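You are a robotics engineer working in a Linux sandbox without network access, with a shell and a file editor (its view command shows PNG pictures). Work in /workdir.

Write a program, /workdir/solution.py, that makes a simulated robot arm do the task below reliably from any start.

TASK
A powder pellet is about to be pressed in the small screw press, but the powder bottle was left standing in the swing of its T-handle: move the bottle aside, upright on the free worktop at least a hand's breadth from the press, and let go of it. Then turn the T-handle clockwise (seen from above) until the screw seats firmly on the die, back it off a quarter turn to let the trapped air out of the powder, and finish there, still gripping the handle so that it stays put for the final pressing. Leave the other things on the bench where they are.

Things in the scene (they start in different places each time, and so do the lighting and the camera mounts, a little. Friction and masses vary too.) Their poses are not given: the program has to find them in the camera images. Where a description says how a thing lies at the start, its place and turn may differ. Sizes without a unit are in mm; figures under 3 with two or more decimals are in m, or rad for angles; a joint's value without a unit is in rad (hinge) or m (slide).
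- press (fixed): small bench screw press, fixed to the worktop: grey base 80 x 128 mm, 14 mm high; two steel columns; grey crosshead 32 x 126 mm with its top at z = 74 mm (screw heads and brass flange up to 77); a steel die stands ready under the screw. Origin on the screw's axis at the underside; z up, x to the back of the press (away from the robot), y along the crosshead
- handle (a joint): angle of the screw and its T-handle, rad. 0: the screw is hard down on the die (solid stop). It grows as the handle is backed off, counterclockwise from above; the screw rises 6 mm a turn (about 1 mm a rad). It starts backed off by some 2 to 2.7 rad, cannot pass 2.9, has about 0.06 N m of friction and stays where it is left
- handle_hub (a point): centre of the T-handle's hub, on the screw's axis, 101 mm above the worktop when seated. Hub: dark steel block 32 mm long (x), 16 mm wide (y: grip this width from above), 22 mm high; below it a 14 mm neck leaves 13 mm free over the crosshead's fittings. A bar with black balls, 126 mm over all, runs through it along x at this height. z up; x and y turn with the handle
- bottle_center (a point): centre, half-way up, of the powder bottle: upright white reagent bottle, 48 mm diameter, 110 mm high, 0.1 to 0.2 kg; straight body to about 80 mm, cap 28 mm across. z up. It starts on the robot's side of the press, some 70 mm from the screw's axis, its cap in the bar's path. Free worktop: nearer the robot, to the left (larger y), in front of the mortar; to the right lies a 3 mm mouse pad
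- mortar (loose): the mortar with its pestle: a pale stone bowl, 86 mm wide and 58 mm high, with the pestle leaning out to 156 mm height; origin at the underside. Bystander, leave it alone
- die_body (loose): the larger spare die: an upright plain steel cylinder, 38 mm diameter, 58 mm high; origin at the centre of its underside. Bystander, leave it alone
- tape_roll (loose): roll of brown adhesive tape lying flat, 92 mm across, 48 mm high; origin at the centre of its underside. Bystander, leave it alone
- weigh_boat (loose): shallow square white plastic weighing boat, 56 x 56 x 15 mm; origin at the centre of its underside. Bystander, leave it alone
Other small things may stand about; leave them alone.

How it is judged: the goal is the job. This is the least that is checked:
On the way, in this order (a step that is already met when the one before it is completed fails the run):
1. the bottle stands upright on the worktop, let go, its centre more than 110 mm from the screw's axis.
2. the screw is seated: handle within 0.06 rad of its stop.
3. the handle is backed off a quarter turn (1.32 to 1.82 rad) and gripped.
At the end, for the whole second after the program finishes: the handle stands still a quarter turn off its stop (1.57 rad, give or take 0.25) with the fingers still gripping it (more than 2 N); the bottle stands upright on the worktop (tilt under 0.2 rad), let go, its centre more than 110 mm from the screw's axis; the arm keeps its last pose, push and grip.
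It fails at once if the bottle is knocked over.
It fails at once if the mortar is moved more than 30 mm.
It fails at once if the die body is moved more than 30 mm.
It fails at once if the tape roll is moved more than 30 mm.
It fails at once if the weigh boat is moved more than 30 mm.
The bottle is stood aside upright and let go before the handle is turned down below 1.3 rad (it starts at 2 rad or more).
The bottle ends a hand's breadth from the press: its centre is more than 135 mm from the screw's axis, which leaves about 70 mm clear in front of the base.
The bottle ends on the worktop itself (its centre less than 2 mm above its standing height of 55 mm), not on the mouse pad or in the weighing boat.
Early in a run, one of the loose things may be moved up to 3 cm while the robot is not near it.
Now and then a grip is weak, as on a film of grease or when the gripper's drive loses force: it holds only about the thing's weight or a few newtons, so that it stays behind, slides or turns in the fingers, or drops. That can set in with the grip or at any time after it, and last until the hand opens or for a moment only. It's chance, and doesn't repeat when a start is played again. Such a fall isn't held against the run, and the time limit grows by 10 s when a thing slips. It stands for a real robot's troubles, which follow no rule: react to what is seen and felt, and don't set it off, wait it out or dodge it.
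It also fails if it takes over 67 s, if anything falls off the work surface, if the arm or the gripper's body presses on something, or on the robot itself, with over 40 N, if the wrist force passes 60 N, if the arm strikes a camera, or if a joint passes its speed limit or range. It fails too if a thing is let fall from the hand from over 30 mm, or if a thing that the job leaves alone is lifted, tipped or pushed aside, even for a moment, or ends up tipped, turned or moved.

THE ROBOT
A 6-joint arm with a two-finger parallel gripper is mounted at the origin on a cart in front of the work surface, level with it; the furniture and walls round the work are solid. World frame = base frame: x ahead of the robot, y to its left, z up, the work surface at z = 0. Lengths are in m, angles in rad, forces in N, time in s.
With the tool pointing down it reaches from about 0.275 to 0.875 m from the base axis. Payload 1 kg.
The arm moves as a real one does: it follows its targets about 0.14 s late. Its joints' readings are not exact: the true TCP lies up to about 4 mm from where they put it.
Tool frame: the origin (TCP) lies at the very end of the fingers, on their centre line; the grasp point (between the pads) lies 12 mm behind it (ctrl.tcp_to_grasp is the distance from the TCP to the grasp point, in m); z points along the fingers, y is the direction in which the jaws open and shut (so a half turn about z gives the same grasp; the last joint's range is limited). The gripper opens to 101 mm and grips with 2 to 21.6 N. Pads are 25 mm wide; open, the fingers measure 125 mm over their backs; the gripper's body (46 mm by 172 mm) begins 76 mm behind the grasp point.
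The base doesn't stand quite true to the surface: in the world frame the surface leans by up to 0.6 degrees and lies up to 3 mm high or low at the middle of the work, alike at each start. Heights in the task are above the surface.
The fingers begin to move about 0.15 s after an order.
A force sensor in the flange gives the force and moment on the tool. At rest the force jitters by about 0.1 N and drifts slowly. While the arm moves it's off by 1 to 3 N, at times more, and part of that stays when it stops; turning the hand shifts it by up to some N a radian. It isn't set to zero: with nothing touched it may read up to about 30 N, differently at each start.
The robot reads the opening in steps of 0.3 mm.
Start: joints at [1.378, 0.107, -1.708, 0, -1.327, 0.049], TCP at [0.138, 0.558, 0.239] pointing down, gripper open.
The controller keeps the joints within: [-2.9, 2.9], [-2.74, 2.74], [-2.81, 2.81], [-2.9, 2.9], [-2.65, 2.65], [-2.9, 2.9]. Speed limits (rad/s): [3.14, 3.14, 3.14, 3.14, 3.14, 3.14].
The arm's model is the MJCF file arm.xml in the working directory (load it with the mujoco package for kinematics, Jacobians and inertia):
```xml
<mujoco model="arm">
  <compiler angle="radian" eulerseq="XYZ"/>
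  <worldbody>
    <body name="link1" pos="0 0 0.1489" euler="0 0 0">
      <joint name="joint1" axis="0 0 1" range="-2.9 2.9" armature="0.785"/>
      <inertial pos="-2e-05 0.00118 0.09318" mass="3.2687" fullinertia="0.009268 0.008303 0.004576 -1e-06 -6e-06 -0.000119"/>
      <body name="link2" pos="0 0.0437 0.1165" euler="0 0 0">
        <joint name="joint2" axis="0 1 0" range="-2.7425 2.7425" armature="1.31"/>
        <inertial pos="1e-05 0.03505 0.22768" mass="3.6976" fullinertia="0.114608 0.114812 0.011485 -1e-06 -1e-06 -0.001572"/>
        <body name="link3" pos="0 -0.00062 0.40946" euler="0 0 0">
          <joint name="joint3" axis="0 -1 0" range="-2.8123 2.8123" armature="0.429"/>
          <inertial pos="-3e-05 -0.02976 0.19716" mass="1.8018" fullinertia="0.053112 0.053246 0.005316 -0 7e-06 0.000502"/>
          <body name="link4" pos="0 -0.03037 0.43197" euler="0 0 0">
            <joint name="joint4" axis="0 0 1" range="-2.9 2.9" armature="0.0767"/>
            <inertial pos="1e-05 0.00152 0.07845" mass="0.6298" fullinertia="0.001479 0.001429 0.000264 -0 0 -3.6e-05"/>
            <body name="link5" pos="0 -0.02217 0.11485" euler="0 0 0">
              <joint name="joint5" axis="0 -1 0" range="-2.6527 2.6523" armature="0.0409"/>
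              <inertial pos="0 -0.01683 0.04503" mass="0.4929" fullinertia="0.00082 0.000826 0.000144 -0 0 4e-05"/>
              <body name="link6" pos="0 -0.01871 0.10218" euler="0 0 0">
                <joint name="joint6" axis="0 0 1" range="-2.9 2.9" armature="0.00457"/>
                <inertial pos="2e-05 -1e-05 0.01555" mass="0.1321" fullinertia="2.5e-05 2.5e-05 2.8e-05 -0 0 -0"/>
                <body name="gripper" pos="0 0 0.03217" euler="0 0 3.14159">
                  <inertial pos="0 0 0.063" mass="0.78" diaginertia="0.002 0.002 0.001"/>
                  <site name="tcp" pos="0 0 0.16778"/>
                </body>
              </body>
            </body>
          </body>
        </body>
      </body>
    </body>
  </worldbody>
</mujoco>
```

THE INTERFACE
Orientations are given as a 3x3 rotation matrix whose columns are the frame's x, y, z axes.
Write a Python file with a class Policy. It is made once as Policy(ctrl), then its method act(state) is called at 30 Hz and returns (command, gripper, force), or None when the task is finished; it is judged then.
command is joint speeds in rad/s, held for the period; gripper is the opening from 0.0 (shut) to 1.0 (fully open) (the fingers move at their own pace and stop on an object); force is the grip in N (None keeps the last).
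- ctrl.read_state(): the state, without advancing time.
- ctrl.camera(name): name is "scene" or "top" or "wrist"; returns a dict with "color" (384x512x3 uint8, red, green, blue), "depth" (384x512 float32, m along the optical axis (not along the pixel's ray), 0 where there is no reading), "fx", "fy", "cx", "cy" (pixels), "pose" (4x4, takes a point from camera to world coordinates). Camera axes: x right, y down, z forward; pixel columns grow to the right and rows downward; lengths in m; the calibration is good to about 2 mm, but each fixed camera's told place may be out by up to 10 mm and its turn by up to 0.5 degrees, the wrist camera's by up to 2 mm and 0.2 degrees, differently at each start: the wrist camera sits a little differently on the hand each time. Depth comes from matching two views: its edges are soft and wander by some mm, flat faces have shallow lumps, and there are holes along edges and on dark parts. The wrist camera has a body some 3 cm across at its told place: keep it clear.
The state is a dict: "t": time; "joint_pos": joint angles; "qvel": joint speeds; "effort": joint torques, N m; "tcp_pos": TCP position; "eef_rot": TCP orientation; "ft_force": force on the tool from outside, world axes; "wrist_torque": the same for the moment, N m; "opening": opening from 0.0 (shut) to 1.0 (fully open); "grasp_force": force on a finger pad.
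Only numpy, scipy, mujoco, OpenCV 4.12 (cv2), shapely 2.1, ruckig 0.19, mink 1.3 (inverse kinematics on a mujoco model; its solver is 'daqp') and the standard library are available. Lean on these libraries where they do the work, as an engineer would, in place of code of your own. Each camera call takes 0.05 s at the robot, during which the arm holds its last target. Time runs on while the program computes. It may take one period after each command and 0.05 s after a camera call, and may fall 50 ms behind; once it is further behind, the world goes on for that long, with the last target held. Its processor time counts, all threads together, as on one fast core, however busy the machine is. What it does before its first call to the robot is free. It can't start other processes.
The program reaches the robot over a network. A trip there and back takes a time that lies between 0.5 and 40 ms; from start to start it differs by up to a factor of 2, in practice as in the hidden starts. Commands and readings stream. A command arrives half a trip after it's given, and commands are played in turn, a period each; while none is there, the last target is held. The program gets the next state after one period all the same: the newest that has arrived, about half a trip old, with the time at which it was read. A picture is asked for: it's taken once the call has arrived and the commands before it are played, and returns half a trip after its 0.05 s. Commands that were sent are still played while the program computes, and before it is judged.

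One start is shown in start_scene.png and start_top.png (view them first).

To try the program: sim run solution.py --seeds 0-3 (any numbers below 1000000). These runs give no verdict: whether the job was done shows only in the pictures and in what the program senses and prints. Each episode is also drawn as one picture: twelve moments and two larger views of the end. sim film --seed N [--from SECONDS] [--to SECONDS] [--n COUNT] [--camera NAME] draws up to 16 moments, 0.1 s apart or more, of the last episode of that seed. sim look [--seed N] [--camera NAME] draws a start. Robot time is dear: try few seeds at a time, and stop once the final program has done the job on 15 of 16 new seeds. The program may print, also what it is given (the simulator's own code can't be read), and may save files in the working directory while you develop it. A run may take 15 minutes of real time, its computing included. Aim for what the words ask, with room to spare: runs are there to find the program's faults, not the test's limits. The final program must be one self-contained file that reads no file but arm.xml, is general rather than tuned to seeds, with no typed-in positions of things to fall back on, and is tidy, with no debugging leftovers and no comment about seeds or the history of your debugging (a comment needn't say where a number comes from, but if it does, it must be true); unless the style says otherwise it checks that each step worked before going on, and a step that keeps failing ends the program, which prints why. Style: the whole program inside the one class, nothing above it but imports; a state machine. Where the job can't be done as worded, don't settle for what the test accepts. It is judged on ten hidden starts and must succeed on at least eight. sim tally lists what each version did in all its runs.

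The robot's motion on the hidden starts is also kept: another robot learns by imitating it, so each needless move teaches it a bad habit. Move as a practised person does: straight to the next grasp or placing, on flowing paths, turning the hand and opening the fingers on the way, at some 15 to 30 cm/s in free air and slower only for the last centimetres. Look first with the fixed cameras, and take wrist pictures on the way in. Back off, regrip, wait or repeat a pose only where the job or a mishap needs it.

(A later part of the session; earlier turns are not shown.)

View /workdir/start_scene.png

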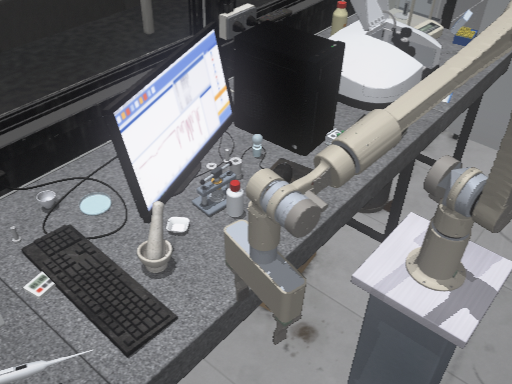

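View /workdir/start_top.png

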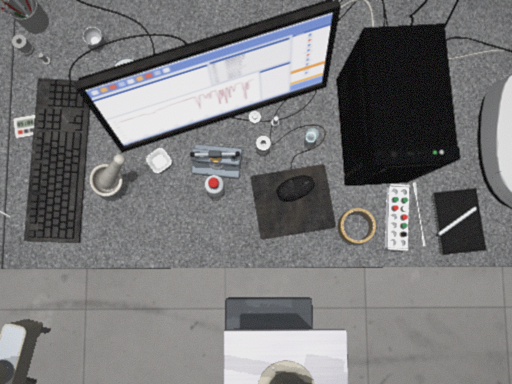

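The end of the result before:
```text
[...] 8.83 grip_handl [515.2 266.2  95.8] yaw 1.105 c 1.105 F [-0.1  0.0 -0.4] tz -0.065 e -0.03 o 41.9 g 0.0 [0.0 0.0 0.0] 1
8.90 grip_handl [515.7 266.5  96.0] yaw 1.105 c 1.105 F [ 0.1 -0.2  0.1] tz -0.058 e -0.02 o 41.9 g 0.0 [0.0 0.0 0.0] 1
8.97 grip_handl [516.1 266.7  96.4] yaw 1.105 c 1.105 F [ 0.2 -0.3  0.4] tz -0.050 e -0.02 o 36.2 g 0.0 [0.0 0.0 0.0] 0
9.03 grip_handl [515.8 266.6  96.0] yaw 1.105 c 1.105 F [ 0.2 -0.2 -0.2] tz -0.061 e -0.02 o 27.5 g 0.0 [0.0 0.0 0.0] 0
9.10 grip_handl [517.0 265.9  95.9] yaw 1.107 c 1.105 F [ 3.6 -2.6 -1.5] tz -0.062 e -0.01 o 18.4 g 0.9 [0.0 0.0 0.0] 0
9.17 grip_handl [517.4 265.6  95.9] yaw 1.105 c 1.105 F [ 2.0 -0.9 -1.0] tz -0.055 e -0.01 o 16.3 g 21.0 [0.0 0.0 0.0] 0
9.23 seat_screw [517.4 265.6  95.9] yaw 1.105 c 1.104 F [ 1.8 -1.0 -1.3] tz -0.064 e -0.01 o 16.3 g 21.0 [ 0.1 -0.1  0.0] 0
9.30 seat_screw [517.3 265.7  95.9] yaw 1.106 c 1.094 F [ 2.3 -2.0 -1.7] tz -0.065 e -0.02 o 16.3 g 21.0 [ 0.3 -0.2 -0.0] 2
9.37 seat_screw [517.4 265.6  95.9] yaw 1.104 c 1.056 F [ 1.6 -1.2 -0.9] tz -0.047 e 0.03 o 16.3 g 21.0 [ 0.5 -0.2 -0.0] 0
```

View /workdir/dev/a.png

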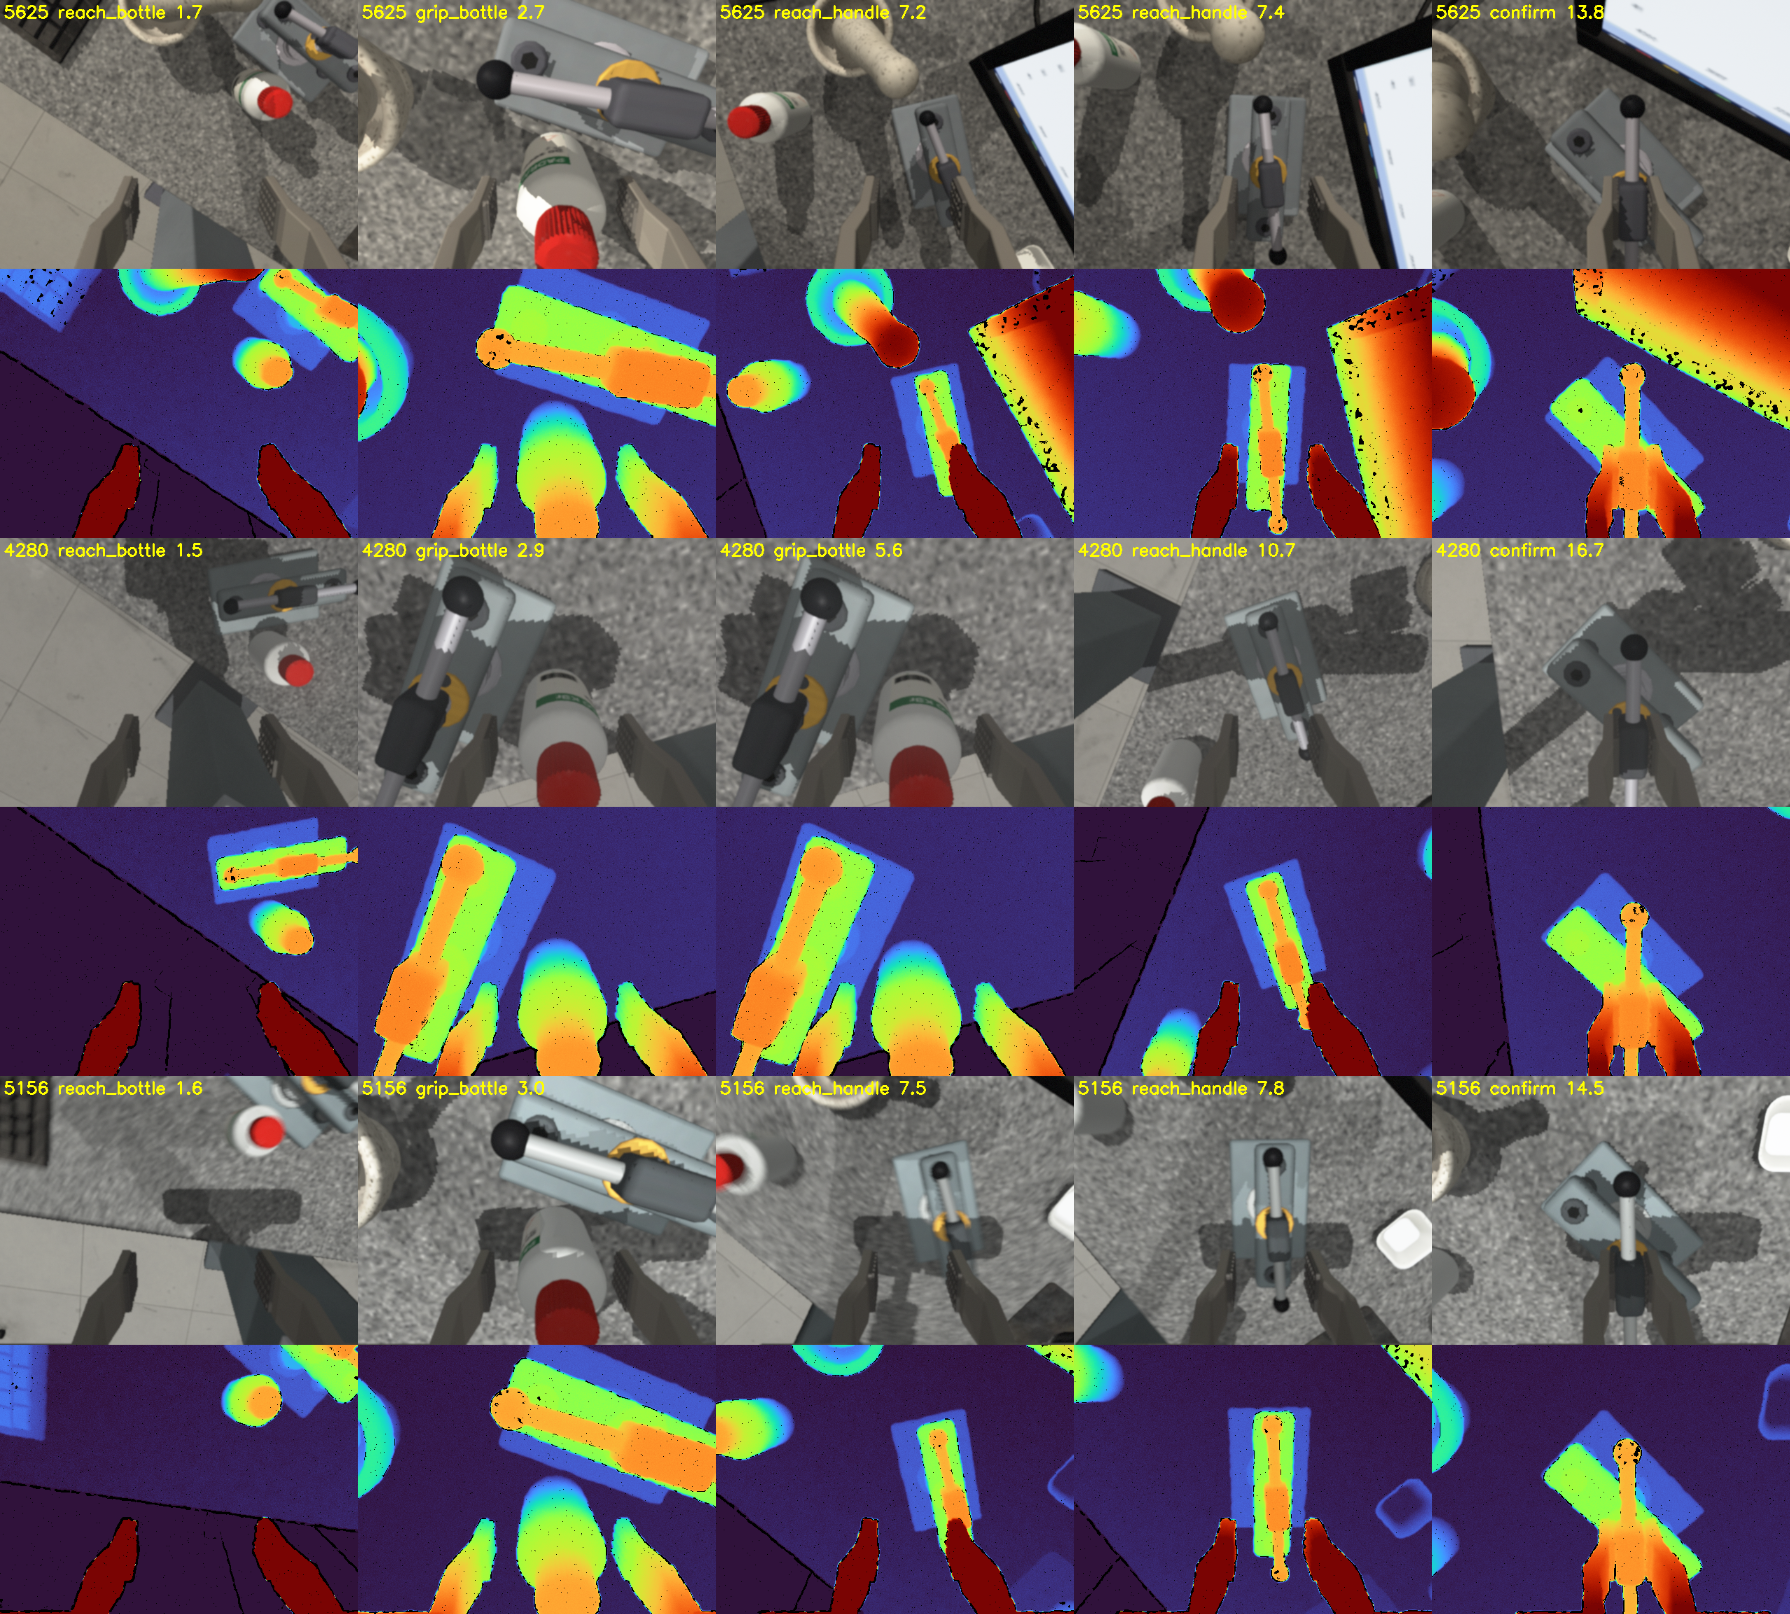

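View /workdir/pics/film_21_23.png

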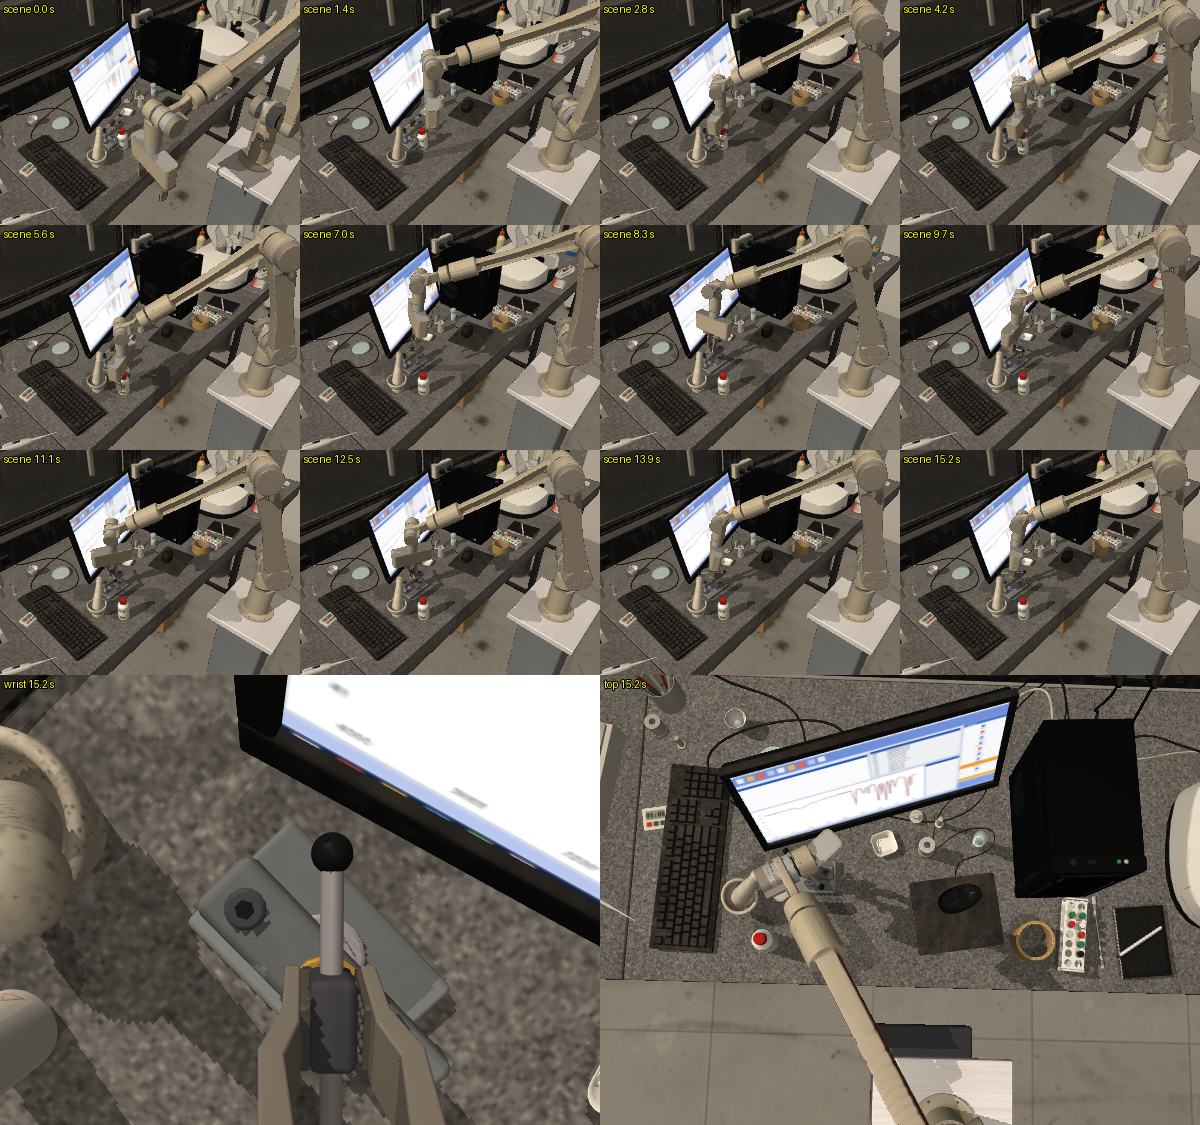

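```bash
cd /workdir; PYTHONPATH=dev python - <<'E'
from ed import *
B("    def travel(","    def settle(",'''    def travel(self, goal, cruise, entry, leave=-np.inf, speed=SPEED, look=None, lead=0.0, sure=True):
        """Moves in one arc to goal() = (x, y, z, yaw, lean).

        The hand sets off sideways once above `leave`, crosses at `cruise`, and sinks so as
        to be over the goal when `entry` above it. look() refines the goal `lead` seconds before
        the hand is over it. Unless `sure` of the goal, the hand keeps above and a little short
        of it until then.
        """
        self.aim_height(cruise)
        while self.hoist[1].current_position[0] < leave:
            yield
        start = np.array(self.glide[1].current_position[:2])
        seen, over, next_look, hold = look is None, False, 0.0, cruise
        while True:
            x, y, z, yaw, lean = goal()
            self.aim((x, y) if sure else start + 0.975 * ((x, y) - start), yaw, lean, speed)
            time_left = self.preview(self.glide).duration
            if not seen and time_left < lead and self.sensed["t"] >= next_look:
                seen, next_look = look(), self.sensed["t"] + 0.25
                sure = sure or seen
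                if not seen and self.arrived(self.glide):
                    self.mishap("the wrist camera does not show the goal")
                continue
            self.aim_height(z)
            if seen and self.arrived(self.glide) and self.arrived(self.hoist):
                return
            over = over or (sure and time_left < 0.18)
            in_time = self.preview(self.hoist).at_time(max(time_left - 0.15, 0.0))[0][0] >= z + entry
            if in_time:
                hold = z + entry
            if not (over or (sure and in_time)):
                self.aim_height(hold)
            yield

''')
R("lead=0.4, shy=0.025","lead=0.4, sure=False")
R('''entry=0.034, look=self.look_at_handle, lead=0.25):''','''entry=0.04,
                look=self.look_at_handle, lead=0.07, sure=self.hub_seen):''')
R("cruise=clear + 0.04,","cruise=clear + 0.035,")
R('''        self.hub_z = self.level(self.hub, self.BAR_HEIGHT)
''','''        if not self.hub_seen:
            self.hub_z = self.level(self.hub, self.BAR_HEIGHT)
''')
R('''        if self.hub_z is None:
            self.look_at_handle()
''','''        if not self.hub_seen:
            self.hub_seen = self.look_at_handle()
''')
R("        self.lean = 0.0\n","        self.hub_seen = False  # from close by, with the wrist camera\n        self.lean = 0.0  # of the hand on the hub\n")
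R('''        cloud[(np.abs(x) < 0.03) & (side > -0.002) & (side < 0.04) & (z < 0.02)] = np.nan
''','''        fingers = (np.abs(x) < 0.018) & (side > -0.002) & (side < 0.02) & (z < 0.015)
        cloud[cv2.dilate(np.uint8(fingers), np.ones((19, 19), np.uint8)) > 0] = np.nan
''')
R('''self.hub, self.BAR_HALF_LENGTH)
        bar = self.fit_bar(points, self.hub, self.hand_yaw(), share=0.5)
''','''self.hub, self.BAR_HALF_LENGTH + 0.007)
        points = points[np.linalg.norm(points[:, :2] - self.hub, axis=1) > 0.024]
        bar = self.fit_bar(points, self.hub, self.hand_yaw(), share=0.22)
''')
R('''        bar = self.fit_bar(points, self.hub, self.bar_yaw)
''','''        bar = self.fit_bar(points, self.hub, self.bar_yaw, share=0.45)
''')
R("self.BAR_HEIGHT + 0.02], bar[0], 0.035)","self.BAR_HEIGHT + 0.02], self.hub, 0.04)")
R("self.fit_bar(points, *self.search_bar(points))","self.fit_bar(points, *self.search_bar(points), share=0.8)")
R("share=0.7):","share):")
R("> 0.4 * self.force","> 0.7 * self.force")
R("self.hang + 0.002","self.hang + 0.003")
R('''lambda: self.grasp_point()[2] > cruise - 0.012, 2.0)''','''
            lambda: self.grasp_point()[2] > cruise - 0.012 or not self.holds(2 * self.BOTTLE_RADIUS), 2.0)''')
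R('''            self.mishap("the bottle slipped")
            return''','''            self.mishap("the bottle slipped")
            self.brake()
            return''')
W()
E
sim run dev/cap.py --seeds 14 >/dev/null
cat > dev/off3.py <<'E'
import sys; sys.path[:0]=['dev','.']
from off2 import *
for i in range(10):
  for n in('top','top2'):
    c=C();c.d=pickle.load(open(f'dev/cap{i}.pkl','rb'));p=Policy(c);pic=c.d[n];cl=p.cloud(pic);p.worktop=p.fit_worktop(cl)
    cap=p.find_cap(pic,cl); m=p.red_mask(pic)&(abs(p.height(cl)-.11)<.025)&(cl[...,0]<.6); q=cl[m]
    print(i,cap,m.sum(),(4*np.sqrt(q[:,:2].var(0).mean())).round(4),end=' ')
    if cap is None: print(); continue
    p.bottle=cap[:2];pts=p.around(cl,p.bottle,.4);p.worktop=p.fit_worktop(p.around(pts,p.bottle,.25));g=p.search_bar(pts)
    print(p.height(cap).round(3),g,p.fit_bar(pts,*g,share=0),max(s for s in np.arange(0,1.3,.02) if p.fit_bar(pts,*g,share=s)))
for f,h in (('5625',(.566,.32)),('4280',(.424,.338)),('5156',(.507,.254)),('4342',(.44,.386)),('5655',(.572,.247))):
    c,p=mk(0);log,pics=pickle.load(open(f'dev/log_{f}.pkl','rb'));p.hub=np.array(h);p.bar_yaw=[l['yaw'] for l in log if l['n']=='grip_handle'][0]
    for st,n,pic in pics:
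        c.d['wrist']=pic;p.sensed=st;t=time.process_time()
        if n=='reach_bottle': r=p.look_at_bottle(),p.bottle,[round(p.choose_bottle_yaw(p.wrist_view[::6,::6],p.bar_yaw-1.57+d)-(p.bar_yaw-1.57),2) for d in(-.9,-.6,0,.6,.9)]
        elif n in('grip_bottle','reach_handle'): r=p.look_at_handle(),p.hub,p.bar_yaw
        elif n=='confirm': r=p.look_at_gripped_bar(),p.bar_yaw-p.hand_yaw()
        else: continue
        print(f,n,*r,round(time.process_time()-t,3))
E
python dev/off3.py | sed 's/np.float64//g;s/array//g;s/, dtype=float32//g'
```

```text
0 [0.4483 0.3266 0.1017] 85 0.0254 0.107 (([0.5199, 0.3267]), (1.68)) (([0.5196, 0.33  ]), (1.6460857694786972)) 0.9
0 [0.4487 0.3248 0.104 ] 86 0.0262 0.109 (([0.5178, 0.3319]), (1.6)) (([0.5192, 0.3326]), (1.6327635367478157)) 0.92
1 [0.5151 0.2856 0.112 ] 85 0.0252 0.108 (([0.5752, 0.2515]), (1.12)) (([0.5732, 0.2482]), (1.1281876705007052)) 0.88
1 [0.5155 0.2855 0.11  ] 86 0.0257 0.106 (([0.573 , 0.2491]), (1.12)) (([0.5731, 0.2478]), (1.122656471536824)) 0.92
2 [0.4544 0.289  0.1184] 78 0.0252 0.11 (([0.5273, 0.2935]), (1.68)) (([0.5288, 0.2918]), (1.665012391195721)) 0.9
2 [0.4549 0.2907 0.114 ] 77 0.0246 0.105 (([0.529 , 0.2854]), (1.68)) (([0.5281, 0.2924]), (1.6880457750869986)) 0.9
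3 [0.3675 0.3103 0.1146] 82 0.0259 0.107 (([0.4384, 0.3048]), (1.44)) (([0.4381, 0.3062]), (1.4514948113256607)) 0.92
3 [0.3685 0.3103 0.1156] 81 0.0252 0.107 (([0.4384, 0.3   ]), (1.44)) (([0.439 , 0.3027]), (1.451118352986633)) 0.9
4 [0.5211 0.1802 0.0991] 79 0.0261 0.108 (([0.5908, 0.1582]), (0.88)) (([0.5889, 0.1541]), (0.8689092479128705)) 0.92
4 [0.5205 0.1815 0.0978] 79 0.0265 0.106 (([0.5821, 0.1456]), (0.88)) (([0.5905, 0.1544]), (0.8638371090496877)) 0.92
5 [0.4207 0.3568 0.0964] 86 0.0255 0.108 (([0.4919, 0.3512]), (1.6)) (([0.4909, 0.3476]), (1.6302216376812624)) 0.9
5 [0.9823 0.7066 0.0804] 86 0.0251 0.097 (([1.0203, 0.7171]), (1.52)) (([1.0171, 0.6757]), (1.5132622727789602)) 0.78
6 [0.4826 0.3133 0.0983] 78 0.0263 0.109 (([0.542 , 0.2868]), (1.12)) (([0.5421, 0.2849]), (1.1068803184542422)) 0.88
6 [0.4823 0.3136 0.0985] 77 0.0261 0.109 (([0.5416, 0.2865]), (1.12)) (([0.5423, 0.2848]), (1.1159523776356735)) 0.88
7 [0.4937 0.3248 0.1035] 76 0.0262 0.106 (([0.5643, 0.322 ]), (1.68)) (([0.5645, 0.3209]), (1.6841048354653267)) 0.88
7 [0.4933 0.3243 0.1061] 78 0.0269 0.108 (([0.5627, 0.3251]), (1.6)) (([0.5634, 0.3215]), (1.6406107265339658)) 0.88
8 [0.5394 0.2029 0.1084] 79 0.0261 0.107 (([0.6025, 0.2346]), (2.16)) (([0.6037, 0.2333]), (2.1723219737296615)) 0.88
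8 [0.5394 0.2027 0.1079] 79 0.0266 0.107 (([0.6075, 0.2296]), (2.24)) (([0.6043, 0.2332]), (2.1818197002349367)) 0.9
9 [0.3758 0.2861 0.1027] 87 0.0262 0.105 (([0.4274, 0.3357]), (2.4)) (([0.4256, 0.337 ]), (2.3488196941709587)) 0.9
9 [0.3764 0.286  0.1026] 88 0.0261 0.105 (([0.4275, 0.3335]), (2.4)) (([0.4249, 0.3362]), (2.3663697580030463)) 0.88
5625 reach_bottle True [0.4926 0.3337] [(-1.2), (0.3), (0.3), (0.3), (0.3)] 0.056
5625 grip_bottle True [0.5632 0.326 ] 1.7200396391039237 0.021
5625 reach_handle False [0.5632 0.326 ] 1.7200396391039237 0.015
5625 reach_handle True [0.5626 0.3265] 1.7123095163218276 0.018
5625 confirm True -0.0035776242010764348 0.014
4280 reach_bottle True [0.3784 0.2799] [(-0.3), (-0.3), (-0.0), (0.45), (0.45)] 0.044
4280 grip_bottle True [0.4297 0.3244] 2.3383751243630546 0.02
4280 grip_bottle True [0.4298 0.3244] 2.3372455240972965 0.022
4280 reach_handle True [0.428  0.3276] 2.3235280352325485 0.016
4280 confirm True 0.006322220485999397 0.015
5156 reach_bottle True [0.4613 0.3095] [(-0.75), (-0.6), (-0.0), (0.3), (0.3)] 0.052
5156 grip_bottle True [0.5179 0.2666] 1.1005992897806147 0.027
5156 reach_handle False [0.5179 0.2666] 1.1005992897806147 0.015
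5156 reach_handle True [0.5158 0.2667] 1.1046365463762877 0.015
5156 confirm True 0.04432758693710126 0.014
4342 reach_bottle True [0.3644 0.3954] [(-0.45), (-0.45), (-0.0), (0.45), (0.45)] 0.048
4342 grip_bottle True [0.4348 0.3769] 1.2420126067565924 0.021
4342 reach_handle True [0.4343 0.3773] 1.242503766696537 0.017
4342 confirm True 0.006367061526548534 0.014
5655 reach_bottle True [0.5086 0.2883] [(-0.9), (-0.6), (-0.0), (0.15), (0.15)] 0.049
5655 grip_bottle True [0.566  0.2482] 1.121723779232452 0.022
5655 reach_handle True [0.5656 0.2496] 1.121844410104789 0.014
5655 confirm True 0.013482716938414352 0.012
```

```bash
cd /workdir; PYTHONPATH=dev python - <<'E'
from ed import *
R("    WRIST_RANGE = 2.8\n","    WRIST_RANGE = 2.8\n    REACH = 0.875\n")
R('''            if error < best_error:
                best, best_error = np.array([*face[:, :2].mean(0), np.median(face[:, 2])], float), error
''','''            top = np.array([*face[:, :2].mean(0), np.median(face[:, 2])], float)
            drop = top[2] - self.around(cloud, top, self.BOTTLE_RADIUS + 0.004)[:, 2]
            on_body = ((drop > 0.02) & (drop < 0.07)).sum() > 0.3 * len(face)
            if error < best_error and on_body and np.linalg.norm(top[:2]) < self.REACH:
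                best, best_error = top, error
''')
R('''        facing = self.bearing(self.hub - self.bottle)
        self.spot = self.choose_spot(facing, slack=0.6)
        along_carry = self.nearest_angle(self.bearing(self.spot - self.bottle) + np.pi / 2, facing, np.pi)
''','''        self.facing = self.bearing(self.hub - self.bottle)
        self.spot = self.choose_spot(self.facing, slack=self.FINGER_SWING)
        along_carry = self.nearest_angle(self.bearing(self.spot - self.bottle) + np.pi / 2, self.facing, np.pi)
''')
R("        self.bottle_yaw = None ","        self.facing = None  # bearing from the bottle to the press\n        self.bottle_yaw = None ")
R("    LIFT = 0.025\n","    FINGER_SWING = 0.6  # turned further from facing the press, a finger nears the crosshead\n    LIFT = 0.025\n")
B('''        """The yaw near the preferred one''',"    def choose_lean(",'''        """The yaw near the preferred one that keeps the hand clear of the bar and the pestle."""
        points = self.around(points, self.bottle, 0.14)
        on_press = np.linalg.norm(points[:, :2] - self.hub, axis=1) < 0.09
        points = points[self.height(points) > np.where(on_press, 0.095, 0.04)]
        points = points - (*self.bottle, self.level(self.bottle, self.BOTTLE_GRIP_HEIGHT))
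        points = points[np.linalg.norm(points[:, :2], axis=1) > self.BOTTLE_RADIUS + 0.016]
        wanted = (0.04, 0.015, 0.01)  # room for the body, the camera and the fingers
        yaws = self.facing + np.linspace(-1, 1, 13) * self.FINGER_SWING
        return max(yaws, key=lambda yaw: (
            min(1.0, *self.clearances(points, yaw, 0.0) / wanted) - 0.3 * abs(yaw - preferred)))

''')
open('dev/wrap.py','a').write('''    def choose_bottle_yaw(s,p,y):
        r=super().choose_bottle_yaw(p,y); print(f'   yaw {y-s.facing:.2f}->{r-s.facing:.2f} at',s.bottle.round(3),end=';'); return r
''')
W()
E
cat > dev/inj.py <<'E'
    PLAN=[('carry_bottle',0.35,2.0),('seat_screw',0.8,2.0),('back_off',0.9,2.0)]
    weak=None; t0=None
    def inject(s,r):
        if s.weak and r[1]>.3: s.weak=None
        if s.PLAN and s.state.__name__==s.PLAN[0][0]:
            s.t0=s.t0 or s.sensed['t']
            if s.sensed['t']-s.t0>s.PLAN[0][1]: s.weak=s.PLAN[0][2]; s.PLAN=s.PLAN[1:]; s.t0=None
        return r[0],r[1],s.weak or r[2]
E
cat dev/logged.py dev/inj.py > dev/injected.py
python dev/off2.py | head -9; python dev/off3.py | sed 's/np.float64//g;s/array//g;s/, dtype=float32//g' | cut -c1-40 | grep -v -e handle -e grip -e confirm; sim run dev/injected.py --seeds 31,15
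```

```text
0 [0.4483 0.3266] [0.3876 0.454 ] facing 0.05 carry 2.02 yaw 0.35 0.0
1 [0.5151 0.2856] [0.3932 0.2362] facing -0.57 carry -2.76 yaw -0.87 0.05
2 [0.4544 0.289 ] [0.3848 0.4038] facing 0.04 carry 2.12 yaw 0.54 0.0
3 [0.3675 0.3103] [0.3821 0.4782] facing -0.06 carry 1.48 yaw -0.06 0.0
4 [0.5211 0.1802] [0.4969 0.3101] facing -0.37 carry 1.76 yaw -0.27 0.0
5 [0.4207 0.3568] [0.3749 0.2076] facing -0.13 carry -1.87 yaw 0.07 0.0
6 [0.4826 0.3133] [0.4061 0.4049] facing -0.45 carry 2.27 yaw -0.15 0.0
7 [0.4937 0.3248] [0.4085 0.4129] facing -0.05 carry 2.34 yaw 0.45 0.2
8 [0.5394 0.2029] [0.4277 0.2733] facing 0.44 carry 2.58 yaw 0.94 0.1
0 [0.4483 0.3266 0.1017] 85 0.0254 0.107
0 [0.4487 0.3248 0.104 ] 86 0.0262 0.109
1 [0.5151 0.2856 0.112 ] 85 0.0252 0.108
1 [0.5155 0.2855 0.11  ] 86 0.0257 0.106
2 [0.4544 0.289  0.1184] 78 0.0252 0.11 
2 [0.4549 0.2907 0.114 ] 77 0.0246 0.105
3 [0.3675 0.3103 0.1146] 82 0.0259 0.107
3 [0.3685 0.3103 0.1156] 81 0.0252 0.107
4 [0.5211 0.1802 0.0991] 79 0.0261 0.108
4 [0.5205 0.1815 0.0978] 79 0.0265 0.106
5 [0.4207 0.3568 0.0964] 86 0.0255 0.108
5 [0.421  0.357  0.0966] 86 0.0251 0.108
6 [0.4826 0.3133 0.0983] 78 0.0263 0.109
6 [0.4823 0.3136 0.0985] 77 0.0261 0.109
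7 [0.4937 0.3248 0.1035] 76 0.0262 0.106
7 [0.4933 0.3243 0.1061] 78 0.0269 0.108
8 [0.5394 0.2029 0.1084] 79 0.0261 0.107
8 [0.5394 0.2027 0.1079] 79 0.0266 0.107
9 [0.3758 0.2861 0.1027] 87 0.0262 0.105
9 [0.3764 0.286  0.1026] 88 0.0261 0.105
5625 reach_bottle True [0.4926 0.3337] [
4280 reach_bottle True [0.3784 0.2799] [
5156 reach_bottle True [0.4613 0.3095] [
4342 reach_bottle True [0.3644 0.3954] [
5655 reach_bottle True [0.5086 0.2883] [
seed 31: ran (22.79 s, 0.05 s of it while the program computed)
  peaks (forces smoothed over 0.04 s; joint_speed as a share of its limit): {'wrist_N': 5.37, 'joint_speed': 0.65}
  printed:
       yaw 0.58->0.60 at [0.539 0.204];   yaw 0.60->0.40 at [0.533 0.206];   hub True [-10.3  -1.7] 2.209;   load True 67.1->67.5 tilt -0.01;4.5 s: the bottle slipped; trying again
       load True 67.5->67.6 tilt -0.01;   load True 67.6->64.0 tilt -0.01;6.2 s: the bottle is not yet in its place; trying again
       load True 66.4->66.7 tilt -0.01;   load True 66.7->66.8 tilt -0.01;   load True 66.8->65.6 tilt -0.01;   hub True [-2.6  2.2] 2.2;12.7 s: the handle slipped while being turned down; trying again
       bar-hand True 0.201
    18.6 s: the handle slipped while being backed off; trying again
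       bar-hand True -0.21
       bar-hand True -0.003
    Done: bottle 176 mm from the screw, screw seated after 2.66 rad, backed off 1.57 rad
    log_5926 hub [0.593 0.234] lean 0.05 give [ 2.2 -2.  -1. ] byaw 0.83 spot [0.423 0.288] maxT 0.83 reach_bottle@0.1 grip_bottle@3.1 lift_bottle@3.6 carry_bottle@4.1 set_down@4.5 release_bottle@5.9 regrip_bottle@6.2 grip_bottle@6.5 lift_bottle@7.0 carry_bottle@7.4 set_down@8.3 release_bottle@8.9 reach_handle@9.2 grip_handle@11.3 seat_screw@11.8 regrip_handle@12.7 grip_handle@13.8 seat_screw@14.3 back_off@17.7 regrip_handle@18.6 grip_handle@19.9 back_off@20.4 confirm@21.2 end@21.5
seed 15: ran (20.62 s)
  peaks (forces smoothed over 0.04 s; joint_speed as a share of its limit): {'wrist_N': 4.51, 'joint_speed': 0.65}
  printed:
       yaw 0.68->0.20 at [0.408 0.378];   yaw 0.20->0.20 at [0.408 0.379];   hub True [ 3.4 -0.1] 1.09;   load True 66.7->66.2 tilt -0.01;3.6 s: the bottle slipped; trying again
       load True 66.2->66.3 tilt -0.00;   load True 66.3->67.6 tilt -0.01;5.0 s: the bottle is not yet in its place; trying again
       load True 66.2->66.1 tilt -0.00;   load True 66.1->66.1 tilt -0.00;   load True 66.1->63.1 tilt -0.01;   hub True [-2.7  1.5] 1.094;11.6 s: the handle slipped while being turned down; trying again
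       bar-hand True 0.184
    16.4 s: the handle slipped while being backed off; trying again
       bar-hand True -0.205
       bar-hand True 0.002
    Done: bottle 182 mm from the screw, screw seated after 2.30 rad, backed off 1.57 rad
    log_4724 hub [0.472 0.355] lean 0.0 give [ 2.7 -3.6 -0.7] byaw -0.16 spot [0.363 0.498] maxT 0.81 reach_bottle@0.1 grip_bottle@2.3 lift_bottle@2.8 carry_bottle@3.2 set_down@3.6 release_bottle@4.7 regrip_bottle@5.0 grip_bottle@5.3 lift_bottle@5.8 carry_bottle@6.2 set_down@7.1 release_bottle@7.8 reach_handle@8.1 grip_handle@10.2 seat_screw@10.7 regrip_handle@11.6 grip_handle@12.7 seat_screw@13.2 back_off@15.5 regrip_handle@16.4 grip_handle@17.6 back_off@18.1 confirm@19.1 end@19.3
seed 15 drawn, picture: /workdir/pics/film_24_15.png
seed 31 drawn, picture: /workdir/pics/film_24_31.png
2 run
```

```bash
cd /workdir; PYTHONPATH=dev python - <<'E'
from ed import *
R('''        if not self.hub_seen:
            self.hub_seen = self.look_at_handle()
''','''        self.hub_seen = self.hub_seen or self.look_at_handle()
        if self.wrist_view is not None:  # things may have been moved since the survey
''')
R('''slack=0.1)
''','''slack=0.1)
            self.wrist_view = None
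''')
R("self.hub, 0.055)","self.hub, 0.07)")
W()
E
cat > dev/tail.py <<'E'

Logged=Policy
class Policy(Logged):
    tail=None
    def act(s,st):
        if s.tail is None:
            r=super().act(st)
            if r: return r
            s.tail=[]
        s.tail.append([st['joint_pos'][5],st['qvel'][5],st['grasp_force'],*st['tcp_pos']])
        if len(s.tail)<32: return np.zeros(6),0.0,None
        T=np.array(s.tail); print('tail ptp',np.ptp(T,axis=0).round(5),'min grip',T[:,2].min())
E
cat dev/logged.py dev/tail.py > dev/tailed.py; sim run dev/tailed.py --seeds 14,44,9; sed -n 1,400p solution.py
```

```text
seed 14: ran (15.85 s)
  peaks (forces smoothed over 0.04 s; joint_speed as a share of its limit): {'wrist_N': 5.8, 'joint_speed': 0.48}
  printed:
       yaw -0.60->-0.50 at [0.376 0.286];   yaw -0.50->-0.30 at [0.378 0.28 ];   hub True [  3.7 -11.5] 2.332;   load True 67.0->66.2 tilt -0.01;   load True 66.2->66.3 tilt -0.00;   load True 66.3->64.9 tilt -0.01;   hub True [-1.7  1.5] 2.335;   bar-hand True 0.004
    Done: bottle 182 mm from the screw, screw seated after 2.31 rad, backed off 1.56 rad
    log_4280 hub [0.428 0.327] lean 0.0 give [ 1.1  0.2 -0.7] byaw 0.5 spot [0.434 0.146] maxT 0.8 reach_bottle@0.1 grip_bottle@2.5 lift_bottle@3.0 carry_bottle@3.5 set_down@4.8 release_bottle@5.2 reach_handle@5.5 grip_handle@8.0 seat_screw@8.4 back_off@11.5 confirm@13.2 end@13.5
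    tail ptp [3.940e-03 3.715e-02 9.200e-04 1.000e-05 1.000e-05 1.000e-05] min grip 21.028129924088717
seed 44: ran (16.45 s)
  peaks (forces smoothed over 0.04 s; joint_speed as a share of its limit): {'wrist_N': 5.46, 'joint_speed': 0.5}
  printed:
       yaw -0.46->-0.40 at [0.38  0.287];   yaw -0.40->-0.20 at [0.371 0.29 ];   hub True [-6.6 -0.5] 2.315;   load True 66.9->65.8 tilt -0.01;   load True 65.8->65.8 tilt -0.00;   load True 65.8->62.9 tilt -0.01;   hub True [-3.  -1.2] 2.318;   bar-hand True 0.004
    Done: bottle 178 mm from the screw, screw seated after 2.45 rad, backed off 1.54 rad
    log_4319 hub [0.432 0.324] lean 0.0 give [ 2.9  0.8 -0.8] byaw 0.36 spot [0.411 0.146] maxT 0.88 reach_bottle@0.1 grip_bottle@2.6 lift_bottle@3.1 carry_bottle@3.5 set_down@4.9 release_bottle@5.4 reach_handle@5.7 grip_handle@8.1 seat_screw@8.6 back_off@12.0 confirm@13.7 end@14.1
    tail ptp [1.550e-03 2.482e-02 1.240e-03 1.000e-05 1.000e-05 1.000e-05] min grip 21.487647383473814
seed 9: ran (15.28 s)
  peaks (forces smoothed over 0.04 s; joint_speed as a share of its limit): {'wrist_N': 6.84, 'joint_speed': 0.56}
  printed:
       yaw 0.62->0.20 at [0.514 0.184];   yaw 0.20->0.20 at [0.506 0.184];   hub True [-6.9 -0.4] 1.692;   load True 67.0->67.3 tilt -0.02;   load True 67.3->67.4 tilt -0.01;   load True 67.4->64.8 tilt -0.01;   hub True [-1.2  2.1] 1.695;   bar-hand True 0.001
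    Done: bottle 178 mm from the screw, screw seated after 2.00 rad, backed off 1.56 rad
    log_5711 hub [0.571 0.208] lean 0.0 give [ 1.9 -0.6 -0.4] byaw 0.52 spot [0.412 0.29 ] maxT 0.85 reach_bottle@0.1 grip_bottle@3.0 lift_bottle@3.5 carry_bottle@3.9 set_down@5.2 release_bottle@5.8 reach_handle@6.1 grip_handle@8.2 seat_screw@8.7 back_off@10.9 confirm@12.7 end@12.9
    tail ptp [3.140e-03 4.594e-02 4.200e-04 2.000e-05 1.000e-05 1.000e-05] min grip 20.99685240536928
seed 9 drawn, picture: /workdir/pics/film_27_9.png
seed 14 drawn, picture: /workdir/pics/film_27_14.png
seed 44 drawn, picture: /workdir/pics/film_27_44.png
3 run
import cv2
import mink
import mujoco
import numpy as np
import ruckig
from scipy import ndimage, optimize
from scipy.spatial.transform import Rotation


class Policy:
    """Stands the bottle aside, seats the press's screw and backs it off a quarter turn.

    A state machine. Each state is a generator method that yields once per control
    period and returns the next state:

        survey > reach_bottle > grip_bottle > lift_bottle > carry_bottle > set_down
        > release_bottle > reach_handle > grip_handle > seat_screw > back_off > confirm

    A slipping bottle is set down where it is and taken again (regrip_bottle); a slipping
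    handle leads to regrip_handle.
    Positions are those of the grasp point; yaw is the heading of the tool's x axis,
    the side that carries the wrist camera.
    """

    # Robot
    DT = 1 / 30
    START_JOINTS = (1.378, 0.107, -1.708, 0.0, -1.327, 0.049)
    JOINT_SPEED = 2.6
    WRIST_RANGE = 2.8
    REACH = 0.875
    JAW_SPAN = 0.101
    HAND_BOXES = (  # centre and half size about the grasp point, in tool axes
        ((0.0, 0.0, -0.116), (0.023, 0.086, 0.040)),  # gripper body
        ((0.085, -0.011, -0.134), (0.019, 0.019, 0.019)),  # wrist camera
        ((0.0, 0.0, -0.032), (0.013, 0.048, 0.044)),  # fingers, opened for the bottle
    )

    # Things
    BOTTLE_HEIGHT = 0.110
    BOTTLE_RADIUS = 0.024
    BOTTLE_SHOULDER = (0.077, 0.086)
    CAP_WIDTH = 0.028
    HUB_LENGTH = 0.032
    HUB_WIDTH = 0.016
    HUB_HALF_HEIGHT = 0.011
    BAR_HEIGHT = 0.103
    BAR_HALF_LENGTH = 0.063
    SCREW_RISE = 0.006 / (2 * np.pi)

    # Job
    SPEED = 0.27
    BOTTLE_GRIP_HEIGHT = 0.066
    BOTTLE_FORCE = 16.0
    HUB_FORCE = 21.0
    BOTTLE_GAP = 0.072
    HUB_GAP = 0.042
    FINGER_SWING = 0.6  # turned further from facing the press, a finger nears the crosshead
    LIFT = 0.025
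    SPOT_DISTANCE = 0.18
    FREE_TURN = 1.85  # the screw cannot seat sooner than this
    FULL_TURN = 3.05  # nor later than this
    TURN_SPIN = 1.4
    SEAT_SPIN = 0.38
    SEAT_TORQUE = 0.2
    TRIES = 4

    # Map of the bench round the press
    CELL = 0.004
    CELLS = 161

    class Failure(Exception):
        """A step cannot be completed."""

    def __init__(self, ctrl):
        self.ctrl = ctrl
        self.arm = mink.Configuration(mujoco.MjModel.from_xml_path("arm.xml"))
        self.arm.update(np.array(self.START_JOINTS))
        self.task = mink.FrameTask("tcp", "site", position_cost=1.0, orientation_cost=0.3)
        tool = self.arm.get_transform_frame_to_world("tcp", "site").as_matrix()
        x, y, z = tool[:3, 3] - ctrl.tcp_to_grasp * tool[:3, 2]
        yaw = np.arctan2(tool[1, 0], tool[0, 0])

        # Height runs apart from (x, y, yaw, lean), so that the two overlap in arcs.
        self.glide = self.make_axes([x, y, yaw, 0.0], [0.7, 0.7, 8.0, 2.0])
        self.hoist = self.make_axes([z], [0.7])
        self.give = np.zeros(3)  # offset by which the hand follows the screw
        self.gap, self.force = self.JAW_SPAN, self.BOTTLE_FORCE

        self.sensed = ctrl.read_state()
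        tool[:3, :3], tool[:3, 3] = self.sensed["eef_rot"], self.grasp_point()
        self.mount = np.linalg.inv(ctrl.camera("wrist")["pose"]) @ tool  # hand in the camera's frame
        self.worktop = None  # plane: z = (x, y, 1) . worktop
        self.bottle = self.spot = self.hub = None  # (x, y)
        self.hub_z = self.bar_yaw = self.start_yaw = self.seat_yaw = None
        self.hub_seen = False  # from close by, with the wrist camera
        self.lean = 0.0  # of the hand on the hub
        self.facing = None  # bearing from the bottle to the press
        self.bottle_yaw = None  # of the hand on the bottle
        self.hang = self.BOTTLE_GRIP_HEIGHT  # from the grasp point down to the held bottle's underside
        self.tilt = 0.0  # the lean at which the held bottle is upright
        self.bare = self.relief = None  # maps, centred on the hub
        self.tall_things = self.wrist_view = None  # points from the top and the wrist camera
        self.mishaps = {}
        self.state = self.survey
        self.running = self.state()

    def act(self, state):
        self.sensed = state
        while self.state is not None:
            try:
                next(self.running)
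                return self.joint_speeds(), self.gap / self.JAW_SPAN, self.force
            except StopIteration as transition:
                self.state = transition.value
                self.running = self.state() if self.state else None
            except self.Failure as failure:
                print(f"Stopped in {self.state.__name__}: {failure}")
                self.state = None
        return None

    def mishap(self, what):
        """Notes a failed step, and gives up when it keeps failing."""
        self.mishaps[what] = self.mishaps.get(what, 0) + 1
        if self.mishaps[what] >= self.TRIES:
            raise self.Failure(f"{what}, {self.TRIES} times")
        print(f"{self.sensed['t']:.1f} s: {what}; trying again")

    # ---------------------------------------------------------------- states

    def survey(self):
        """Finds the bottle, the handle and the free worktop with the top camera."""
        picture = self.ctrl.camera("top")
        cloud = self.cloud(picture)
        self.worktop = self.fit_worktop(cloud)
        cap = self.find_cap(picture, cloud)
        bar = None
        if cap is not None:
            self.bottle = cap[:2]
            points = self.around(cloud, self.bottle, 0.4)
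            self.worktop = self.fit_worktop(self.around(points, self.bottle, 0.25))
            bar = self.fit_bar(points, *self.search_bar(points), share=0.8)
        if bar is None:
            self.mishap("the top camera does not show the bottle by the press")
            yield
            return self.survey
        self.hub, self.bar_yaw = bar[0], self.wound_back(*bar)
        self.bare = self.map_bare_worktop(picture, cloud)
        self.relief = self.map_heights(points)
        # With the jaws along the carry, a bottle that slips is pushed on and not pulled over.
        self.facing = self.bearing(self.hub - self.bottle)
        self.spot = self.choose_spot(self.facing, slack=self.FINGER_SWING)
        along_carry = self.nearest_angle(self.bearing(self.spot - self.bottle) + np.pi / 2, self.facing, np.pi)
        self.bottle_yaw = self.choose_bottle_yaw(points, along_carry)
        self.tall_things = points[self.height(points) > 0.125]
        self.lean = self.choose_lean(points)
        return self.reach_bottle

    def reach_bottle(self):
        """Comes down over the cap and round the bottle's straight body."""
        def look():
            seen = self.look_at_bottle()
            if seen:
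                points = np.vstack([self.wrist_view[::6, ::6].reshape(-1, 3), self.tall_things])
                self.bottle_yaw = self.choose_bottle_yaw(points, self.bottle_yaw)
            return seen

        self.gap = self.BOTTLE_GAP
        yield from self.travel(
            goal=lambda: (*self.bottle, self.level(self.bottle, self.BOTTLE_GRIP_HEIGHT), self.bottle_yaw, 0.0),
            cruise=self.hoist[1].current_position[0], entry=0.07, look=look, lead=0.4, sure=False)
        yield from self.settle()
        return self.grip_bottle

    def grip_bottle(self):
        """Closes on the bottle, and picks its new place while the fingers move."""
        self.gap, self.force = 0.0, self.BOTTLE_FORCE
        yield
        self.hub_seen = self.hub_seen or self.look_at_handle()
        if self.wrist_view is not None:  # things may have been moved since the survey
            points = self.around(self.wrist_view[::2, ::2], self.hub, 0.3)
            self.relief = np.maximum(self.relief, self.map_heights(points))
            self.spot = self.choose_spot(self.bottle_yaw, slack=0.1)
            self.wrist_view = None
        if not (yield from self.close_on(2 * self.BOTTLE_RADIUS)):
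            self.mishap("no firm grip on the bottle")
            return self.release_bottle
        self.hang, self.tilt = self.grasp_point()[2] - self.level(self.bottle), 0.0
        return self.lift_bottle

    def lift_bottle(self):
        """Lifts just clear of what lies on the way, and checks that the bottle came along."""
        lift = max(self.LIFT, self.hurdle(self.bottle, self.spot, self.BOTTLE_RADIUS + 0.006) + 0.009)
        cruise = self.level(self.bottle, self.hang + lift)
        self.aim_height(cruise)
        yield from self.wait_for(
            lambda: self.grasp_point()[2] > cruise - 0.012 or not self.holds(2 * self.BOTTLE_RADIUS), 2.0)
        hang = self.hang
        held = self.holds(2 * self.BOTTLE_RADIUS) and self.look_between_fingers()
        if not held or abs(self.hang - hang) > 0.004 or abs(self.tilt) > 0.15:
            self.mishap("the bottle slipped")
            self.brake()
            return self.set_down
        return self.carry_bottle

    def carry_bottle(self):
        """Carries the bottle low to its new place."""
        hanging = self.sensed["ft_force"][2]
        for _ in self.travel(
                goal=lambda: (*self.spot, self.level(self.spot, self.hang + 0.003), self.bottle_yaw, 0.0),
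                cruise=self.hoist[1].target_position[0], entry=0.014, speed=0.2):
            if not self.holds(2 * self.BOTTLE_RADIUS) or self.sensed["ft_force"][2] > hanging + 8:
                self.mishap("the bottle slipped")
                self.brake()
                break
            yield
        return self.set_down

    def set_down(self):
        """Rights the bottle if it has turned, and sinks until the worktop takes its weight."""
        yield from self.settle()
        if self.look_between_fingers() and abs(self.tilt) > 0.1:
            self.aim(self.bottle, self.bottle_yaw, np.clip(self.tilt, -0.45, 0.45))
            self.aim_height(self.level(self.bottle, self.hang + 0.005))
            yield from self.settle()
        hanging = self.sensed["ft_force"][2]
        standing = self.level(self.grasp_point(), self.hang)
        self.aim_height(standing - 0.005)
        while self.sensed["ft_force"][2] < hanging + 2.5 and not self.arrived(self.hoist):
            left = self.hoist[1].current_position[0] - standing
            self.aim_height(standing - 0.005, np.clip(5 * left, 0.012, 0.1))
            yield
        self.aim_height(self.grasp_point()[2])
        return self.release_bottle

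    def release_bottle(self):
        """Lets go, and checks that the bottle stands well away from the press."""
        self.gap = self.BOTTLE_GAP
        yield from self.wait_for(lambda: self.jaw_gap() > 2 * self.BOTTLE_RADIUS + 0.01, 1.5)
        seen = self.look_between_fingers()
        upright = abs(self.tilt - self.glide[1].current_position[3]) < 0.1
        if not (seen and upright and abs(self.height(self.grasp_point()) - self.hang) < 0.004):
            return self.find_bottle
        return self.reach_handle if self.bottle_is_aside() else self.regrip_bottle

    def regrip_bottle(self):
        """Centres the open fingers on the bottle again, if it still stands between them."""
        self.mishap("the bottle is not yet in its place")
        ahead, aside = (self.bottle - self.grasp_point()[:2]) @ self.heading_axes(self.bottle_yaw)
        if abs(aside) > 0.01 or abs(ahead) > 0.1:
            return self.find_bottle
        self.aim(self.bottle, self.bottle_yaw, 0.0)
        self.aim_height(self.level(self.bottle, self.BOTTLE_GRIP_HEIGHT))
        yield from self.settle()
        yield from self.wait_for(lambda: self.jaw_gap() > self.BOTTLE_GAP - 0.003, 1.0)
        return self.grip_bottle

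    def find_bottle(self):
        """Rises and looks where the bottle has stayed."""
        self.aim_height(self.level(self.grasp_point(), 0.21))
        yield from self.settle()
        while not self.look_at_bottle():
            self.mishap("no upright bottle is in sight")
            yield
        return self.reach_handle if self.bottle_is_aside() else self.reach_bottle

    def reach_handle(self):
        """Arcs over the cap and whatever else is in the way, and down round the hub."""
        here = self.grasp_point()[:2]
        if not self.hub_seen:
            self.hub_z = self.level(self.hub, self.BAR_HEIGHT)
        top = max(self.BOTTLE_HEIGHT, self.hurdle(here, self.hub, 0.07))
        clear = self.level(here, top + self.ctrl.tcp_to_grasp)
        for _ in self.travel(
                goal=lambda: (*self.hub, self.hub_z, self.bar_yaw, self.lean),
                cruise=clear + 0.035, leave=clear + 0.006, entry=0.04,
                look=self.look_at_handle, lead=0.07, sure=self.hub_seen):
            if self.grasp_point()[2] > clear + 0.005:
                self.gap = self.HUB_GAP
            yield
        yield from self.settle()
        self.start_yaw = self.bar_yaw
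        return self.grip_handle

    def grip_handle(self):
        """Closes on the hub, letting it centre the hand."""
        self.gap, self.force = 0.0, self.HUB_FORCE
        if not (yield from self.close_on(self.HUB_WIDTH)):
            self.mishap("no firm grip on the hub")
            return self.regrip_handle
        return self.seat_screw if self.seat_yaw is None else self.back_off

    def seat_screw(self):
        """Turns clockwise, briskly at first, until the torque jumps above its trend."""
        wrist_limit = self.hand_yaw() + self.sensed["joint_pos"][5] - self.WRIST_RANGE
        end = max(self.start_yaw - self.FULL_TURN, wrist_limit)
        slow_from = self.start_yaw - self.FREE_TURN
        turns, torques = [], []
        while True:
            if self.glide[1].current_position[2] > slow_from + 0.04:
                self.aim(self.hub, slow_from, self.lean, spin=self.TURN_SPIN, end_spin=-self.SEAT_SPIN)
            else:
                self.aim(self.hub, end, self.lean, spin=self.SEAT_SPIN)
            self.follow_screw()
            yield
            turned = self.start_yaw - self.hand_yaw()
            turns.append(turned)
            torques.append(self.screw_torque())
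            rise = torques[-1] - np.interp(turned - 0.15, turns, torques)
            if turned > self.FREE_TURN and rise > self.SEAT_TORQUE:
                self.seat_yaw = self.hand_yaw()
                return self.back_off
            if not self.holds(self.HUB_WIDTH):
                self.mishap("the handle slipped while being turned down")
                return self.regrip_handle
            if self.arrived(self.glide):
                raise self.Failure("the screw did not seat within its travel")

    def back_off(self):
        """Turns a quarter turn counterclockwise from the seat."""
        goal = self.seat_yaw + np.pi / 2
        self.aim(self.hub, goal, self.lean, spin=self.TURN_SPIN)
        for _ in self.settle():
            if not self.holds(self.HUB_WIDTH) and self.hand_yaw() > self.seat_yaw + 0.1:
                self.mishap("the handle slipped while being backed off")
                return self.regrip_handle
            self.follow_screw()
            yield
        return self.confirm

    def confirm(self):
        """Checks by sight that the bar came along, and by feel that it is still held."""
        self.aim(self.hub, self.hand_yaw(), self.lean)  # leave no twist that could turn it on
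        yield from self.settle()
        seen = self.look_at_gripped_bar()
        yield
        backed = self.bar_yaw - self.seat_yaw
        if not self.holds(self.HUB_WIDTH) or not seen or abs(backed - np.pi / 2) > 0.12:
            self.mishap("the handle is not held a quarter turn off its seat")
            return self.regrip_handle
        print(f"Done: bottle {1000 * np.linalg.norm(self.bottle - self.hub):.0f} mm from the screw, "
              f"screw seated after {self.start_yaw - self.seat_yaw:.2f} rad, backed off {backed:.2f} rad")
        return None

    def regrip_handle(self):
        """Opens the fingers round the hub and lines them up with the bar again."""
        self.gap = self.HUB_GAP
        self.brake()
        yield from self.wait_for(lambda: self.jaw_gap() > self.HUB_GAP - 0.003, 1.5)
        yield from self.settle()
        while not self.look_at_gripped_bar():
            self.mishap("the bar is not in sight")
            yield
        self.aim(self.hub, self.bar_yaw, self.lean)
        yield from self.settle()
        return self.grip_handle

    # ---------------------------------------------------------------- motion

    def make_axes(self, position, acceleration):
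        """A jerk-limited trajectory generator, with its input and its output."""
        count = len(position)
        plan = ruckig.InputParameter(count)
        plan.current_position = plan.target_position = position
        plan.max_velocity = [self.SPEED] * count
        plan.max_acceleration = acceleration
        plan.max_jerk = [8 * a for a in acceleration]
        plan.synchronization = ruckig.Synchronization.Phase
        return ruckig.Ruckig(count, self.DT), plan, ruckig.OutputParameter(count)

    def aim(self, xy, yaw, lean, speed=SPEED, spin=1.8, end_spin=0.0):
        plan = self.glide[1]
        target = [*xy, yaw, lean]
        limit = plan.max_velocity[0]
        if target != plan.target_position:
            way = np.abs(np.subtract(xy, plan.current_position[:2])) + 1e-9
            limit = speed * way.max() / np.linalg.norm(way)
        plan.target_position = target
        plan.target_velocity = [0.0, 0.0, end_spin, 0.0]
        plan.max_velocity = [limit, limit, spin, 1.0]

    def aim_height(self, z, speed=0.2):
        self.hoist[1].target_position = [z]
        self.hoist[1].max_velocity = [speed]

    def brake(self):
        """Aims at the pose where the hand can soonest come to rest."""
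        for generator, plan, _ in (self.glide, self.hoist):
            stop = ruckig.Trajectory(plan.degrees_of_freedom)
            plan.target_velocity = [0.0] * plan.degrees_of_freedom
            plan.control_interface = ruckig.ControlInterface.Velocity
            generator.calculate(plan, stop)
            plan.control_interface = ruckig.ControlInterface.Position
            plan.target_position = stop.at_time(stop.duration)[0]

    @staticmethod
    def preview(axes):
        generator, plan, _ = axes
        trajectory = ruckig.Trajectory(plan.degrees_of_freedom)
        generator.calculate(plan, trajectory)
        return trajectory
```

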